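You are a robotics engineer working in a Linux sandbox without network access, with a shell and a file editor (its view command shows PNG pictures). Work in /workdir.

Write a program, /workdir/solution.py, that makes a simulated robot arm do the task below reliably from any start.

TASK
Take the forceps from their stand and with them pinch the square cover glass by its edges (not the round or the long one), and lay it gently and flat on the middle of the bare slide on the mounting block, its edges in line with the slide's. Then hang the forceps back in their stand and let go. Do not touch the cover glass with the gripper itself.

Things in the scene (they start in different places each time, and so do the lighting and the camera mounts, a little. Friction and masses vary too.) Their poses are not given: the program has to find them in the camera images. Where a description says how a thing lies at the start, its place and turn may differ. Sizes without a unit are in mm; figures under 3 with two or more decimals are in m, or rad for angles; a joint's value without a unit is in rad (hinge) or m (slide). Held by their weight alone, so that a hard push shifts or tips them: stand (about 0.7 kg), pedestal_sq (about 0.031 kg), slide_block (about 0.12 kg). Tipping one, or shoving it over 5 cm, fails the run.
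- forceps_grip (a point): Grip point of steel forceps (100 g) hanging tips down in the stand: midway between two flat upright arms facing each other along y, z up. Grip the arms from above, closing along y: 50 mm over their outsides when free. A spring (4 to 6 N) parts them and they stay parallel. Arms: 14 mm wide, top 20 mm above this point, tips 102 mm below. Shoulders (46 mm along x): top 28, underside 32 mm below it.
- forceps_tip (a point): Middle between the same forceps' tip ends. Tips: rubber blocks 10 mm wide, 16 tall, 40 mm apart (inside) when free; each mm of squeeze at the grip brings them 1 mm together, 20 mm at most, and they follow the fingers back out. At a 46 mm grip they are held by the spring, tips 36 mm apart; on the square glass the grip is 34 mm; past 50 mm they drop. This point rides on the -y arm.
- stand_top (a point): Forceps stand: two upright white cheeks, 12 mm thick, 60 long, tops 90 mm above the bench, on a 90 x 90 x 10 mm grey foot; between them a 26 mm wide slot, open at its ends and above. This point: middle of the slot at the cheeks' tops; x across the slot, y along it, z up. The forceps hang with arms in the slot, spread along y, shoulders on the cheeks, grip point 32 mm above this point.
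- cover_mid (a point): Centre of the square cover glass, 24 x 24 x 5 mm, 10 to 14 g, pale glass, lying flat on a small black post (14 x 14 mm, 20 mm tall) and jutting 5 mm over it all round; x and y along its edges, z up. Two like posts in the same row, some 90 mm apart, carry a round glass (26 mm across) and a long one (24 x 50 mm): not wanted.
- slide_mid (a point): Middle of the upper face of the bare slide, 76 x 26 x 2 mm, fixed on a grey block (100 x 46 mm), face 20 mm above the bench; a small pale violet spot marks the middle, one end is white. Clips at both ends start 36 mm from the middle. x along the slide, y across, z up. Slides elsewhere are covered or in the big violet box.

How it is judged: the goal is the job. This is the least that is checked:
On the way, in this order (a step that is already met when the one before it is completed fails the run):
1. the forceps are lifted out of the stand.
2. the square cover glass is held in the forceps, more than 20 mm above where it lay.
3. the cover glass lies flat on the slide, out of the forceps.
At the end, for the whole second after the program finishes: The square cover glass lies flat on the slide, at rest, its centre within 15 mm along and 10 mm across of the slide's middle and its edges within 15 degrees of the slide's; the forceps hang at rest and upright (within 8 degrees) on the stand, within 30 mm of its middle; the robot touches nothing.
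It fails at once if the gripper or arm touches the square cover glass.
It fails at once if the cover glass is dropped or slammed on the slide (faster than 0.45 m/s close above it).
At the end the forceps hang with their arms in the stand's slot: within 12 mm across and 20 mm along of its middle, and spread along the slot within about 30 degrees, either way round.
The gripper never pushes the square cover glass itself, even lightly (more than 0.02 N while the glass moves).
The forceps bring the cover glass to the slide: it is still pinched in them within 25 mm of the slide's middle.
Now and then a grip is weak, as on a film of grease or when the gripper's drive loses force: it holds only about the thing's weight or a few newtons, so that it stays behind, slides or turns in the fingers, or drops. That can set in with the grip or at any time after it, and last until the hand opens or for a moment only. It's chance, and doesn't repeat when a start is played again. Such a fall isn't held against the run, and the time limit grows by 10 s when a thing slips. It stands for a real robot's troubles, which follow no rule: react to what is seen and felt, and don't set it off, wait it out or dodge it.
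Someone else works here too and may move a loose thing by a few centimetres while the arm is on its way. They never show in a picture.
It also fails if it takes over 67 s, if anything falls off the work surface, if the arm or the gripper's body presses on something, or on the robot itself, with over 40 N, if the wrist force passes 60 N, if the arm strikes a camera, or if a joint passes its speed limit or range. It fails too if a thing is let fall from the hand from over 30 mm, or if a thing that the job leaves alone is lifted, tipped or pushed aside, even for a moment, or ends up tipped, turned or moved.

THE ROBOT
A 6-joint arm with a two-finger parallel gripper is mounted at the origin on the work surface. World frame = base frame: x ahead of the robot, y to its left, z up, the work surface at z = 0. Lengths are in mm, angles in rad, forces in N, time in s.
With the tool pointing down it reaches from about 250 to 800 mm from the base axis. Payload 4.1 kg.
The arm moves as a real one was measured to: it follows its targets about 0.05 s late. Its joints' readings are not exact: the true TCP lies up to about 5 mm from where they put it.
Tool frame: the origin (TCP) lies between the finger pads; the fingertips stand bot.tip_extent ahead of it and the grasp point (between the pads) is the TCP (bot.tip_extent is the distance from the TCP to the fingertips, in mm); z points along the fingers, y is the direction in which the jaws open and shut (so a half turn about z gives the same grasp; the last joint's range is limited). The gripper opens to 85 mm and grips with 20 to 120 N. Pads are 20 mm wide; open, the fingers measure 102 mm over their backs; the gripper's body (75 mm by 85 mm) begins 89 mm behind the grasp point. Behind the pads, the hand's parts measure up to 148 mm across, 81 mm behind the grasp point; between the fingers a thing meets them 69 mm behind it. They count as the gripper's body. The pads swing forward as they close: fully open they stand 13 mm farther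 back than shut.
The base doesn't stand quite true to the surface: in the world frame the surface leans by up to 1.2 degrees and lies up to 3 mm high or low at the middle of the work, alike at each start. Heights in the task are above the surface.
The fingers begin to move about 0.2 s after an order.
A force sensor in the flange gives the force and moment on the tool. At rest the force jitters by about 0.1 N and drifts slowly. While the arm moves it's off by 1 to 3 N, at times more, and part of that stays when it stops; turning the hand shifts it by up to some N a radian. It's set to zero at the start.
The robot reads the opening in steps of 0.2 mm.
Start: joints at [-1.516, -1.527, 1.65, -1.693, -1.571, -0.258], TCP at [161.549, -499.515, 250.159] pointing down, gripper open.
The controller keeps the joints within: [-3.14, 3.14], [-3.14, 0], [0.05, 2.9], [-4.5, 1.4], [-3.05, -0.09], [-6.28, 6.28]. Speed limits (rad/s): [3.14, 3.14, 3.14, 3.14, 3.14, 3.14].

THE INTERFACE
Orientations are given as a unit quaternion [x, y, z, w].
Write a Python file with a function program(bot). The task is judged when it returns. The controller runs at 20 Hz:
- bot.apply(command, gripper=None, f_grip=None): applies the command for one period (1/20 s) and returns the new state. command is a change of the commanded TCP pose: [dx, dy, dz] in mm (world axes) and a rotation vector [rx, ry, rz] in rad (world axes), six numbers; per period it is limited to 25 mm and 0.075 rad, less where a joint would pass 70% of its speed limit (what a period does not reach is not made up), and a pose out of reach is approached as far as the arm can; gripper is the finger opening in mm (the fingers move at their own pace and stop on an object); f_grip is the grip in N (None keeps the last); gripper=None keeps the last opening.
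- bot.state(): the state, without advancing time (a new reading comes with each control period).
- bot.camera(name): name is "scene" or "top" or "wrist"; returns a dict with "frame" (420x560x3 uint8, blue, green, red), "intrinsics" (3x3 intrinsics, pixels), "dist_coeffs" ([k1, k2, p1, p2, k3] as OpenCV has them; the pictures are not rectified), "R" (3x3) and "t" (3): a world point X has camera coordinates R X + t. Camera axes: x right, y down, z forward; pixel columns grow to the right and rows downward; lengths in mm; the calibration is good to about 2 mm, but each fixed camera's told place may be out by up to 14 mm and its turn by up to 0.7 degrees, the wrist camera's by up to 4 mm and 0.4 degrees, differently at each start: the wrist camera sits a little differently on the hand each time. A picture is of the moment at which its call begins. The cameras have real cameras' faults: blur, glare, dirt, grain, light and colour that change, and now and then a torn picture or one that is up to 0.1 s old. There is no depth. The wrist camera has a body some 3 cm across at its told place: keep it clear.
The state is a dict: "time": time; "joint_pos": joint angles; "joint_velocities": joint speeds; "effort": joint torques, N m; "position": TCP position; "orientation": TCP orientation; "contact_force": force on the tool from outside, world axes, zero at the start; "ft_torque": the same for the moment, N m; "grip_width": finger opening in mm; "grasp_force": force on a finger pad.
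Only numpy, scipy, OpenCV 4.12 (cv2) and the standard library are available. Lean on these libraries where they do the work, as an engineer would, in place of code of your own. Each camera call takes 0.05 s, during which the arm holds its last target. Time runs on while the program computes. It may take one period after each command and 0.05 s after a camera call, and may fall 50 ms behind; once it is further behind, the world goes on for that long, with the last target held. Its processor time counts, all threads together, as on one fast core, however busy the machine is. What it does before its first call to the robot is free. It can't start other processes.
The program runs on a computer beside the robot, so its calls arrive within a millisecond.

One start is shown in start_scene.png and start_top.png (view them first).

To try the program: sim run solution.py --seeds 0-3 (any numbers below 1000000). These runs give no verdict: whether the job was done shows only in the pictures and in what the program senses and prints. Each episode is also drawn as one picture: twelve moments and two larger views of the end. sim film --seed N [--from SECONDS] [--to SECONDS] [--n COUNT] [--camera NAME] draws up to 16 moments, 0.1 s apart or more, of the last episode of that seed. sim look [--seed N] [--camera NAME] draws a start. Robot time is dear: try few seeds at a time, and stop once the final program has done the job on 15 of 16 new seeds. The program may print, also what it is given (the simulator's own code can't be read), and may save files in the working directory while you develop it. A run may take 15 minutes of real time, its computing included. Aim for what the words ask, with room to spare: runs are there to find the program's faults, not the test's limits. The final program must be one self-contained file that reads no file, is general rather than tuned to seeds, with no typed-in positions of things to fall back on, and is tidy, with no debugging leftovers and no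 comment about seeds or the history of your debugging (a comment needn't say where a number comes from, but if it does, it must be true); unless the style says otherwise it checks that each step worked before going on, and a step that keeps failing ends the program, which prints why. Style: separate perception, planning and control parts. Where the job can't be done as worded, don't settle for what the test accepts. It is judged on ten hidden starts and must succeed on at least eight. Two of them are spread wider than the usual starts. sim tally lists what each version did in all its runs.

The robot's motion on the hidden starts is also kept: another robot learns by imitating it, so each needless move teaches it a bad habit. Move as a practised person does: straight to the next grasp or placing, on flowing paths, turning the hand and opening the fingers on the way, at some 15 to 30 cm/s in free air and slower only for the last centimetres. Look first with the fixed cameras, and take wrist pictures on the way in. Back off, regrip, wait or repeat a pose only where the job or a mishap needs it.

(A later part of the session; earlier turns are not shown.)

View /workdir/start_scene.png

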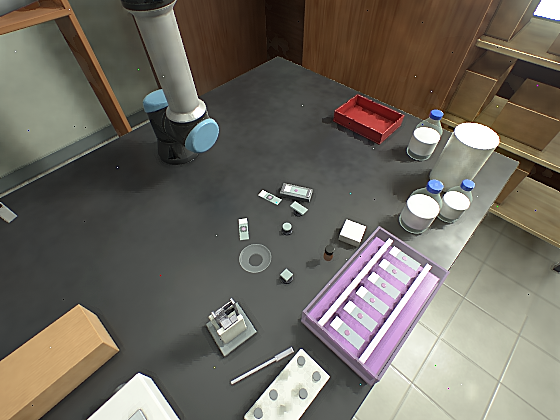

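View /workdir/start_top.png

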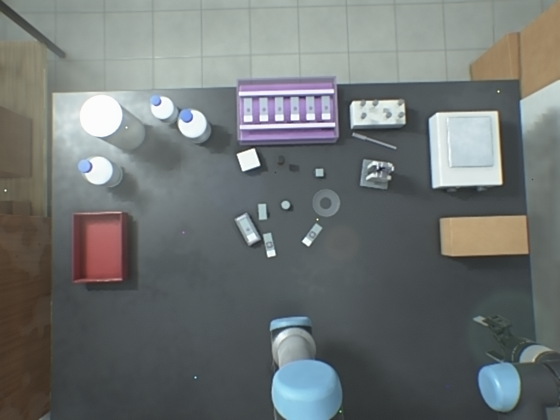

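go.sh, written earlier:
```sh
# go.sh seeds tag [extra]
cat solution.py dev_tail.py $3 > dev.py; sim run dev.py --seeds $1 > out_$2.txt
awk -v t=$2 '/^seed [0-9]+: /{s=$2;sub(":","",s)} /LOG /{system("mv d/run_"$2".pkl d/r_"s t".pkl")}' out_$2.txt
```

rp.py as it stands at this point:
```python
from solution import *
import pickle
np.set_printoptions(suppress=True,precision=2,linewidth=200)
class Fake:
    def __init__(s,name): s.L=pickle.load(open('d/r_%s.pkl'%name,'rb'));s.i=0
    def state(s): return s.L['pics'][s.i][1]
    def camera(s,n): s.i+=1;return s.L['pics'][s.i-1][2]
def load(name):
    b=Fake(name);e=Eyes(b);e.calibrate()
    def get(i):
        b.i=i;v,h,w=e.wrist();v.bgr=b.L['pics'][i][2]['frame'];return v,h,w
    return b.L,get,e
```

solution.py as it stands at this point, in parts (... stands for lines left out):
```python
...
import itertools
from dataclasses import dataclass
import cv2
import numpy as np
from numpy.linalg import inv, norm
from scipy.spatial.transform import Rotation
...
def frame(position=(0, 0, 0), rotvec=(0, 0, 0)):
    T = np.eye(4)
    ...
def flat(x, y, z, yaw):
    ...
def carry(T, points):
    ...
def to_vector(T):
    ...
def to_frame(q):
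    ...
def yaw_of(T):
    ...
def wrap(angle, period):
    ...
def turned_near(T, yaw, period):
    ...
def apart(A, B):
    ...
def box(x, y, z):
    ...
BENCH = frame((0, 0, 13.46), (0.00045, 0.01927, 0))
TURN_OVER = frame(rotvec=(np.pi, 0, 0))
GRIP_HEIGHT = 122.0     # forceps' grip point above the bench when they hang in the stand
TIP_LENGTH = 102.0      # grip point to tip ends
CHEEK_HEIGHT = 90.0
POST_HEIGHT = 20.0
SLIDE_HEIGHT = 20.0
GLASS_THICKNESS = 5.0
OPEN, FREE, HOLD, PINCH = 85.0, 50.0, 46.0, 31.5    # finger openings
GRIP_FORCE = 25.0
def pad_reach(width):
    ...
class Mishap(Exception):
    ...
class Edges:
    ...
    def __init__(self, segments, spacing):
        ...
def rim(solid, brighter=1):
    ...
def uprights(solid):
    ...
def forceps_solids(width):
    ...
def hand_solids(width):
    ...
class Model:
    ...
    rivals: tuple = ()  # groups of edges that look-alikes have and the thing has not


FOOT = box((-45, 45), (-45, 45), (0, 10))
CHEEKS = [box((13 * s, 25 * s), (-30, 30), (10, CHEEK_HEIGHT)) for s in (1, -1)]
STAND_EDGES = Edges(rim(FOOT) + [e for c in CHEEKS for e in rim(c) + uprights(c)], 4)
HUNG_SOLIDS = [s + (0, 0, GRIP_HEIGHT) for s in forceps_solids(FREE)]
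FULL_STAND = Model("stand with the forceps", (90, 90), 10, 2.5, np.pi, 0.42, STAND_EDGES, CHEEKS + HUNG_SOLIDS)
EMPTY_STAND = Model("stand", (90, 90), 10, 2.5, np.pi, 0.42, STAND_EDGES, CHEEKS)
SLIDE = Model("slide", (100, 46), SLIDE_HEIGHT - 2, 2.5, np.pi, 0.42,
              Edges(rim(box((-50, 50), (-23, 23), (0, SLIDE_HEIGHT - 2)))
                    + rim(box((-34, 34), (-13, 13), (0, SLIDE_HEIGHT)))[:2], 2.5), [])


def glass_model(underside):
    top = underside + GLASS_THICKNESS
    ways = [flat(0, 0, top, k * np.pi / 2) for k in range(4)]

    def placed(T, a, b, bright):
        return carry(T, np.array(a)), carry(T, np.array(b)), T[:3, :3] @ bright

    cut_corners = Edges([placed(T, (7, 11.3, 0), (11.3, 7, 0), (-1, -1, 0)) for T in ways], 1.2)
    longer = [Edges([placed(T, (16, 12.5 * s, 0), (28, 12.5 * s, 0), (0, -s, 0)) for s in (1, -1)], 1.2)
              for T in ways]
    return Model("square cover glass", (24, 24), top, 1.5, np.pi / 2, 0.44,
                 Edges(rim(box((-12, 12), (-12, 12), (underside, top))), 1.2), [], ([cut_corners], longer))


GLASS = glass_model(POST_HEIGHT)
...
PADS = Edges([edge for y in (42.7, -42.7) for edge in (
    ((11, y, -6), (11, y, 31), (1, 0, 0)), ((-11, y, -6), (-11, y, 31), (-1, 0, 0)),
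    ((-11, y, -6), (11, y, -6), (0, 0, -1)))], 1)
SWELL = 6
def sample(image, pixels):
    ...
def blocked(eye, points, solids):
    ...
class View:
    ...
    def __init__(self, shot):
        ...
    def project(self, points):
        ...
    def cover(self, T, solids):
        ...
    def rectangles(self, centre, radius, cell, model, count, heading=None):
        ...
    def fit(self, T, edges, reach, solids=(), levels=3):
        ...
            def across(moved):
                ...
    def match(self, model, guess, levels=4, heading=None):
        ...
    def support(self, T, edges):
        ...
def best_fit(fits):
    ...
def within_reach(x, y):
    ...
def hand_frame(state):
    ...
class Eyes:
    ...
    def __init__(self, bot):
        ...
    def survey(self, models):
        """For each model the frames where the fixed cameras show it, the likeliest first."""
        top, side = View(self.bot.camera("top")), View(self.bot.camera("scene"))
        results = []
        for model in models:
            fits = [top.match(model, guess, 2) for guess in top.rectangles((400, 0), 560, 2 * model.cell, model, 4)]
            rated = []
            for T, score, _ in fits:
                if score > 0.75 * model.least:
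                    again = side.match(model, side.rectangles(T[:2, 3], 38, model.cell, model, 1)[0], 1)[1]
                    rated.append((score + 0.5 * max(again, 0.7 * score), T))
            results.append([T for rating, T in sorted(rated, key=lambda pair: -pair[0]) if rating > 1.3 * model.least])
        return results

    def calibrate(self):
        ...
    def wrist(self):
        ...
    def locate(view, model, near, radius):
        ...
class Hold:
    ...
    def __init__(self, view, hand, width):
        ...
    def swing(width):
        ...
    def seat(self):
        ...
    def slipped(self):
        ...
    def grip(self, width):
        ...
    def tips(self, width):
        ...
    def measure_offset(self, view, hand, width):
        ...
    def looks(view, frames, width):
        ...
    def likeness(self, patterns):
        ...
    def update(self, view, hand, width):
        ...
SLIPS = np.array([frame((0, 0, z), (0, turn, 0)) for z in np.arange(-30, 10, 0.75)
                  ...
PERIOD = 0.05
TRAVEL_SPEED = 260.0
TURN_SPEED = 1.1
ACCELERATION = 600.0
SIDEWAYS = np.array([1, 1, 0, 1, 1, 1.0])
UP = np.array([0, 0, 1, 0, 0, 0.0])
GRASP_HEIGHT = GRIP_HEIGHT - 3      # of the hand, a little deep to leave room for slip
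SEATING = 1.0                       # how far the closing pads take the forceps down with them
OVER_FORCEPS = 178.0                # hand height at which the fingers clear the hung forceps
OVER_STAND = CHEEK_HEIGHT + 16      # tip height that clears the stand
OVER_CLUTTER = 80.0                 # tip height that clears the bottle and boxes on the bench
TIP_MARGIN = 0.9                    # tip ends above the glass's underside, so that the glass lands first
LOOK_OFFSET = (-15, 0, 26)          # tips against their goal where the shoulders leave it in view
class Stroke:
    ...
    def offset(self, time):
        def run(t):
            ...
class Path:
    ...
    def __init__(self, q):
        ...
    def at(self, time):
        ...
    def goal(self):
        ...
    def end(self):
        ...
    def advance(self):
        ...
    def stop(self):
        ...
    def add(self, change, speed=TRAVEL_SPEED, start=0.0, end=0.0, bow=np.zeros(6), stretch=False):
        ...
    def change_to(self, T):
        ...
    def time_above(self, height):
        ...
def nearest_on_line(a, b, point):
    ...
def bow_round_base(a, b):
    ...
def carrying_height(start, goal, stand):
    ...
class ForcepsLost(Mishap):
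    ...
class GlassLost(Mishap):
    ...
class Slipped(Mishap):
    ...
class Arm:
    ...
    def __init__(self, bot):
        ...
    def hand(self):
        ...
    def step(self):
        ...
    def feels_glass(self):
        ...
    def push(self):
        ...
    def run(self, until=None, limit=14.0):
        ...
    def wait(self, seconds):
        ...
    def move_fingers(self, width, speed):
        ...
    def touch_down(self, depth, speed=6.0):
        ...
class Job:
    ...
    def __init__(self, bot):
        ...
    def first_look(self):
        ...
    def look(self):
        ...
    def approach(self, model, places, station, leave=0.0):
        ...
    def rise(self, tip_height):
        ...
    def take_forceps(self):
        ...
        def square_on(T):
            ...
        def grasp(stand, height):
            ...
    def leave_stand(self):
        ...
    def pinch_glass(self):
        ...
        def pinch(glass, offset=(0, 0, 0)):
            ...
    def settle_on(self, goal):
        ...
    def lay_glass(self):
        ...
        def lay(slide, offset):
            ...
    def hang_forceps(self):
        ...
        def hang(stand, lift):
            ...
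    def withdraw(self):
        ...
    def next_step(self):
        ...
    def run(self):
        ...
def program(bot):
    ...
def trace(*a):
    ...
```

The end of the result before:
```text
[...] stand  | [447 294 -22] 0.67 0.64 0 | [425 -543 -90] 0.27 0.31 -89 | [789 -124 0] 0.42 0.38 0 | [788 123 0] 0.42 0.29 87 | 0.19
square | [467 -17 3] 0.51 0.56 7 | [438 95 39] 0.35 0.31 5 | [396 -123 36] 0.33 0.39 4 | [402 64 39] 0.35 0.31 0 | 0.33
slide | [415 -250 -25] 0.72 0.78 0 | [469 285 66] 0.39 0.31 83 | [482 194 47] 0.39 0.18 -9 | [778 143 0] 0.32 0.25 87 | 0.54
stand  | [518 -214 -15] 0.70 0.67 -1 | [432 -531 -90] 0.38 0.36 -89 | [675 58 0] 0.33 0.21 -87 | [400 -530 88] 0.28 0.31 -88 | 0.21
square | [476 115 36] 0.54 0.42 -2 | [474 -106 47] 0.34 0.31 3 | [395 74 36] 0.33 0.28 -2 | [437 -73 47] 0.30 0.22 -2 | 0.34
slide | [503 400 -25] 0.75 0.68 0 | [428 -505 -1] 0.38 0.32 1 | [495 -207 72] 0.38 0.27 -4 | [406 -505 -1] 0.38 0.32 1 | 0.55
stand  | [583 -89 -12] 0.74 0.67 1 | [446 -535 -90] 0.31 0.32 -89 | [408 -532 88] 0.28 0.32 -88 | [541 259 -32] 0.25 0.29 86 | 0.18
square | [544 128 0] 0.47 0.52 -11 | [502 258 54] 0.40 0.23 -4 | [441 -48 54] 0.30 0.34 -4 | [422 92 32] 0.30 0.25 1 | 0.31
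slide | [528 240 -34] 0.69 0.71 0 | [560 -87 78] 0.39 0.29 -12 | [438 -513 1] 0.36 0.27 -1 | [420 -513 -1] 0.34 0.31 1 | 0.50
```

```bash
cd /workdir; python3 - <<'E'
s=open('solution.py').read()
def rep(a,b,n=1):
    global s
    assert a in s,a
    s=s.replace(a,b) if n==0 else s.replace(a,b,n)
rep("np.pi / 2, 0.44,","np.pi / 2, 0.55,")
rep("2.5, np.pi, 0.42,\n","2.5, np.pi, 0.5,\n")
rep("score > 0.75 * model.least","score > 0.38")
rep("if rating > 1.3 * model.least","if rating > 0.6")
open('solution.py','w').write(s)
E
sh go.sh 1-4 b; cat out_b.txt
```

```text
seed 1: ran (17.97 s, 0.22 s of it while the program computed)
  peaks (forces smoothed over 0.04 s; joint_speed as a share of its limit): {'wrist_N': 5.63, 'joint_speed': 0.25}
  printed:
    0.10 #2 mount  [-1.0 1.8 -0.4 0.0] 0.00 0.00
    0.20 #4 survey [1, 1, 1] [618.9 146.1 0.0 0.0] 0.00 0.00
    0.20 #4 step take_forceps [157.0 -499.4 240.0 -72.1] 0.00 0.00
    1.87 #5 locate stand with the [494.8 -200.6 0.0 22.9] 0.80 0.64
    2.52 #6 locate stand with the [495.2 -200.9 0.0 23.0] 0.72 0.49
    2.77 #7 locate stand with the [495.4 -201.0 0.0 23.0] 0.77 0.53
    3.07 #8 locate stand with the [495.6 -200.7 0.0 23.3] 0.66 0.52
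    3.92 #9 step pinch_glass [495.7 -201.3 119.5 23.0] 0.00 0.00
    4.42 #10 slip 0.0 0.00 x-2.4 [0.0 0.0 0.0 0.0] 0.75 0.75
    5.67 #11 slip -0.8 0.00 x-2. [0.0 0.0 -0.8 0.0] 0.72 0.70
    5.67 #11 locate square cover g [632.1 125.4 0.0 0.0] 0.79 1.00
    6.27 #12 slip 0.0 0.00 x-1.9 [0.0 0.0 0.0 0.0] 0.85 0.85
    6.27 #12 locate square cover g [632.2 126.2 0.0 0.9] 0.84 1.00
    6.57 #13 slip 0.0 0.00 x-1.7 [0.0 0.0 0.0 0.0] 0.91 0.91
    6.57 #13 locate square cover g [632.2 126.5 0.0 1.0] 0.87 1.00
    7.17 #14 slip 0.0 0.00 x-1.5 [0.0 0.0 0.0 0.0] 0.89 0.89
    7.87 #15 slip -0.8 0.00 x-1. [0.0 0.0 -0.8 0.0] 0.81 0.78
    7.87 #15 step lay_glass [633.8 126.5 123.2 1.0] 0.00 0.00
    9.17 #16 slip 0.0 0.00 x-1.9 [0.0 0.0 0.0 0.0] 0.88 0.88
    9.17 #16 locate slide [445.3 367.7 0.0 173.2] 0.91 0.78
    9.77 #17 slip 0.0 0.00 x-1.9 [0.0 0.0 0.0 0.0] 0.90 0.90
    9.77 #17 locate slide [442.7 368.7 0.0 173.8] 0.93 0.50
    10.07 #18 slip 0.0 0.00 x-1.9 [0.0 0.0 0.0 0.0] 0.90 0.90
    10.07 #18 locate slide [441.6 368.9 0.0 173.6] 0.92 0.60
    11.02 #18 touch 20.47 [443.5 368.6 122.7 -6.4] 0.00 0.00
    11.47 #18 step hang_forceps [443.5 368.6 122.6 -6.4] 0.00 0.00
    13.62 #19 slip 0.0 0.00 x-1.9 [0.0 0.0 0.0 0.0] 0.69 0.69
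    13.62 #19 locate stand [495.4 -199.9 0.0 22.5] 0.77 0.78
    14.22 #20 slip 0.0 0.00 x-1.9 [0.0 0.0 0.0 0.0] 0.87 0.87
    14.22 #20 locate stand [495.6 -200.7 0.0 23.0] 0.83 0.41
    14.52 #21 slip 0.0 0.00 x-1.9 [0.0 0.0 0.0 0.0] 0.85 0.85
    14.52 #21 locate stand [495.3 -200.9 0.0 22.9] 0.89 0.41
    15.72 #21 hang 121.03 True [497.2 -200.2 119.5 22.9] 0.00 0.00
    Done: the cover glass is on the slide and the forceps are back.
    LOG 686ff2
seed 2: ran (17.92 s, 0.23 s of it while the program computed)
  peaks (forces smoothed over 0.04 s; joint_speed as a share of its limit): {'wrist_N': 6.97, 'joint_speed': 0.5}; upsets: ['slide_block was moved 19 mm at 10.2 s']
  printed:
    0.10 #2 mount  [-1.6 -1.3 -0.7 0.0] 0.00 0.00
    0.20 #4 survey [1, 1, 1] [684.3 172.9 0.0 21.4] 0.00 0.00
    0.20 #4 step take_forceps [157.0 -499.4 240.0 -72.1] 0.00 0.00
    2.98 #5 locate stand with the [494.9 158.9 0.0 158.7] 0.74 0.65
    3.62 #6 locate stand with the [494.7 160.6 0.0 158.3] 0.79 0.48
    3.88 #7 locate stand with the [494.6 160.8 0.0 158.6] 0.85 0.52
    4.17 #8 locate stand with the [494.5 161.0 0.0 158.7] 0.85 0.51
    5.03 #9 step pinch_glass [495.0 160.7 119.5 -21.4] 0.00 0.00
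    5.53 #10 slip 0.0 0.00 x0.4 [0.0 0.0 0.0 0.0] 0.84 0.84
    6.03 #11 slip 0.0 0.00 x-0.3 [0.0 0.0 0.0 0.0] 0.91 0.91
    6.03 #11 locate square cover g [673.3 166.1 0.0 22.5] 0.89 1.00
    6.67 #12 slip 0.0 -0.03 x0.4 [0.0 0.0 0.0 0.0] 0.54 0.52
    6.67 #12 locate square cover g [672.9 165.8 0.0 21.5] 0.87 1.00
    6.92 #13 slip 0.0 0.00 x0.1 [0.0 0.0 0.0 0.0] 0.79 0.79
    6.92 #13 locate square cover g [672.8 166.1 0.0 21.5] 0.91 1.00
    7.53 #14 slip 0.0 0.00 x-0.2 [0.0 0.0 0.0 0.0] 0.73 0.73
    8.22 #15 slip 0.0 0.00 x-0.2 [0.0 0.0 0.0 0.0] 0.46 0.46
    8.22 #15 step lay_glass [673.0 166.2 123.1 21.5] 0.00 0.00
    9.93 #16 slip 0.0 0.00 x-0.2 [0.0 0.0 0.0 0.0] 0.51 0.51
    9.93 #16 locate slide [456.0 -91.9 0.0 13.0] 0.49 0.11
    10.53 #17 slip 0.0 0.00 x-0.2 [0.0 0.0 0.0 0.0] 0.64 0.64
    10.53 #17 locate slide [428.5 -192.1 0.0 148.7] 0.93 0.36
    10.93 #18 slip 0.0 0.00 x-0.2 [0.0 0.0 0.0 0.0] 0.61 0.61
    10.93 #18 locate slide [428.1 -193.4 0.0 148.7] 0.87 0.64
    11.82 #18 touch 20.79 [428.1 -193.2 123.0 58.7] 0.00 0.00
    12.28 #18 step hang_forceps [428.1 -193.2 122.9 58.7] 0.00 0.00
    13.57 #19 slip -27.8 0.20 x-0 [0.0 0.0 -27.8 0.0] 0.35 0.33
    13.57 #19 locate stand [495.2 157.8 0.0 158.6] 0.79 0.79
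    14.22 #20 slip -0.8 0.00 x-0. [0.0 0.0 -0.8 0.0] 0.55 0.54
    14.22 #20 locate stand [494.5 160.5 0.0 158.7] 0.85 0.51
    14.47 #21 slip 0.0 0.00 x-0.3 [0.0 0.0 0.0 0.0] 0.83 0.83
    14.47 #21 locate stand [494.6 160.8 0.0 158.7] 0.90 0.44
    15.68 #21 hang 121.01 True [494.9 160.7 119.5 -21.3] 0.00 0.00
    Done: the cover glass is on the slide and the forceps are back.
    LOG 68286b
seed 3: ran (17.83 s, 0.23 s of it while the program computed)
  peaks (forces smoothed over 0.04 s; joint_speed as a share of its limit): {'wrist_N': 5.17, 'joint_speed': 0.29}; upsets: ['slide_block was moved 25 mm at 8.4 s']
  printed:
    0.10 #2 mount  [0.7 -0.7 0.2 -0.0] 0.00 0.00
    0.20 #4 survey [1, 2, 2] [582.6 -27.6 0.0 0.0] 0.00 0.00
    0.20 #4 step take_forceps [157.0 -499.4 240.0 -72.1] 0.00 0.00
    1.43 #5 locate stand with the [464.7 -345.1 0.0 4.0] 0.78 0.63
    2.08 #6 locate stand with the [464.3 -345.4 0.0 3.9] 0.84 0.55
    2.33 #7 locate stand with the [464.3 -345.4 0.0 4.0] 0.86 0.52
    2.63 #8 locate stand with the [464.4 -345.4 0.0 4.0] 0.83 0.51
    3.48 #9 step pinch_glass [464.4 -345.8 119.5 4.0] 0.00 0.00
    3.98 #10 slip 0.0 0.00 x-1.3 [0.0 0.0 0.0 0.0] 0.81 0.81
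    5.08 #11 slip 0.0 0.00 x-1.6 [0.0 0.0 0.0 0.0] 0.80 0.80
    5.08 #11 locate square cover g [584.2 -21.6 0.0 -7.3] 0.84 1.00
    5.73 #12 slip 0.0 0.00 x-1.7 [0.0 0.0 0.0 0.0] 0.86 0.86
    5.73 #12 locate square cover g [584.3 -21.0 0.0 84.1] 0.90 1.00
    5.98 #13 slip 0.0 0.00 x-1.5 [0.0 0.0 0.0 0.0] 0.90 0.90
    5.98 #13 locate square cover g [584.4 -20.7 0.0 83.2] 0.92 1.00
    6.58 #14 slip 0.0 0.00 x-1.5 [0.0 0.0 0.0 0.0] 0.83 0.83
    7.28 #15 slip -0.8 0.00 x-1. [0.0 0.0 -0.8 0.0] 0.51 0.50
    7.28 #15 step lay_glass [585.9 -20.9 123.2 -6.8] 0.00 0.00
    8.68 #16 slip 0.0 0.00 x-1.3 [0.0 0.0 0.0 0.0] 0.67 0.67
    8.68 #16 locate slide [411.0 335.0 0.0 155.3] 0.86 0.32
    9.33 #17 slip 0.0 0.00 x-1.3 [0.0 0.0 0.0 0.0] 0.74 0.74
    9.33 #17 locate slide [409.6 335.9 0.0 156.9] 0.89 0.44
    9.58 #18 slip 0.0 0.00 x-1.3 [0.0 0.0 0.0 0.0] 0.77 0.77
    9.58 #18 locate slide [409.4 336.0 0.0 156.7] 0.91 0.60
    10.53 #18 touch 20.51 [410.6 335.5 122.7 -23.3] 0.00 0.00
    10.98 #18 step hang_forceps [410.5 335.5 122.7 -23.3] 0.00 0.00
    13.53 #19 slip 3.0 0.10 x-1.3 [0.0 0.0 3.0 0.0] 0.45 0.36
    13.53 #19 locate stand [464.7 -345.5 0.0 3.7] 0.81 0.81
    14.18 #20 slip 0.0 0.00 x-1.3 [0.0 0.0 0.0 0.0] 0.78 0.78
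    14.18 #20 locate stand [464.5 -345.1 0.0 3.5] 0.90 0.39
    14.43 #21 slip 0.0 0.00 x-1.3 [0.0 0.0 0.0 0.0] 0.90 0.90
    14.43 #21 locate stand [464.5 -345.5 0.0 4.0] 0.92 0.41
    15.58 #21 hang 121.16 True [465.7 -345.3 119.7 4.0] 0.00 0.00
    Done: the cover glass is on the slide and the forceps are back.
    LOG 207fa5
seed 4: ran (16.84 s, 0.29 s of it while the program computed)
  peaks (forces smoothed over 0.04 s; joint_speed as a share of its limit): {'wrist_N': 5.49, 'joint_speed': 0.45}
  printed:
    0.10 #2 mount  [1.7 -0.7 -5.7 -0.0] 0.00 0.00
    0.20 #4 survey [1, 1, 2] [554.0 -117.9 0.0 42.3] 0.00 0.00
    0.20 #4 step take_forceps [157.0 -499.4 240.0 -72.1] 0.00 0.00
    3.19 #5 locate stand with the [615.1 140.4 0.0 158.3] 0.79 0.63
    3.79 #6 locate stand with the [615.0 140.9 0.0 158.3] 0.80 0.50
    4.09 #7 locate stand with the [614.5 140.7 0.0 158.7] 0.72 0.52
    4.39 #8 locate stand with the [614.7 140.7 0.0 158.6] 0.77 0.52
    5.24 #9 step pinch_glass [614.8 140.6 119.5 -21.4] 0.00 0.00
    5.74 #10 slip -0.8 0.00 x0.6 [0.0 0.0 -0.8 0.0] 0.84 0.83
    6.54 #11 slip 0.0 0.00 x1.0 [0.0 0.0 0.0 0.0] 0.66 0.66
    6.54 #11 locate square cover g [567.3 -124.5 0.0 41.1] 0.75 1.00
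    7.19 #12 slip 0.0 0.00 x0.9 [0.0 0.0 0.0 0.0] 0.76 0.76
    7.19 #12 locate square cover g [567.3 -123.9 0.0 43.2] 0.90 1.00
    7.44 #13 slip 0.0 0.00 x0.8 [0.0 0.0 0.0 0.0] 0.84 0.84
    7.44 #13 locate square cover g [567.3 -124.1 0.0 40.3] 0.91 0.99
    8.04 #14 slip 0.0 0.00 x0.6 [0.0 0.0 0.0 0.0] 0.77 0.77
    8.74 #15 slip 0.0 0.00 x-0.2 [0.0 0.0 0.0 0.0] 0.53 0.53
    8.74 #15 step lay_glass [566.9 -123.6 123.2 -49.7] 0.00 0.00
    9.14 #16 slip 0.0 0.00 x-1.1 [0.0 0.0 0.0 0.0] 0.81 0.81
    9.14 #16 locate slide [532.3 -187.5 0.0 157.6] 0.83 0.98
    9.79 #17 slip 0.0 0.00 x-0.2 [0.0 0.0 0.0 0.0] 0.74 0.74
    9.79 #17 locate slide [530.7 -188.1 0.0 157.8] 0.86 0.59
    10.84 #17 touch 20.84 [531.8 -188.5 123.0 -22.2] 0.00 0.00
    11.29 #17 step hang_forceps [531.7 -188.4 123.0 -22.2] 0.00 0.00
    12.54 #18 slip 0.0 0.00 x-1.1 [0.0 0.0 0.0 0.0] 0.64 0.64
    12.54 #18 locate stand [614.3 140.7 0.0 158.6] 0.83 0.79
    13.14 #19 slip 0.0 0.00 x-1.3 [0.0 0.0 0.0 0.0] 0.74 0.74
    13.14 #19 locate stand [614.6 141.0 0.0 158.6] 0.84 0.49
    13.44 #20 slip 0.0 0.00 x-1.3 [0.0 0.0 0.0 0.0] 0.89 0.89
    13.44 #20 locate stand [614.4 141.1 0.0 158.3] 0.87 0.42
    14.59 #20 hang 121.14 True [615.5 140.6 119.7 -21.7] 0.00 0.00
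    Done: the cover glass is on the slide and the forceps are back.
    LOG 716a45
seed 1 drawn, picture: /workdir/pics/film_24_1.png
seed 2 drawn, picture: /workdir/pics/film_24_2.png
seed 3 drawn, picture: /workdir/pics/film_24_3.png
seed 4 drawn, picture: /workdir/pics/film_24_4.png
4 run
```

View /workdir/pics/film_24_2.png

```bash
cd /workdir; cat > plot.py <<'E'
from rp import *
import sys
ims=[]
for name in sys.argv[1:]:
    L=pickle.load(open('d/r_%s.pkl'%name,'rb'));S=[l[0] for l in L['log']]
    t=np.array([s['time'] for s in S]);P=np.array([hand_frame(s)[:3,3] for s in S]);F=np.array([s['contact_force'] for s in S])
    im=np.full((480,1900,3),255,'u1');k=1880/t[-1]
    def pl(t,y,c): cv2.polylines(im,[np.c_[t*k,470-y].astype('i4')],False,c,1,cv2.LINE_AA)
    for x in range(int(t[-1])+1): cv2.putText(im,str(x),(int(x*k),478),0,.4,(0,0,0))
    pl(t[1:],norm(np.diff(P,axis=0),axis=1)/np.diff(t),(0,0,0));pl(t,P[:,2]*2-200,(255,0,0));pl(t,380+F[:,2]*10,(0,0,255));pl(t,380+F[:,1]*10,(255,0,255))
    pl(t,np.array([s['grip_width'] for s in S])*2+150,(0,160,0));pl(t,np.array([s['grasp_force'] for s in S])*3+280,(0,160,255))
    for n,s,c in L['pics']: cv2.circle(im,(int(s['time']*k),8),3,(0,0,0),-1)
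    ims.append(im)
cv2.imwrite('b.png',np.vstack(ims))
E
python3 plot.py 1b 2b 4b
```

View /workdir/b.png

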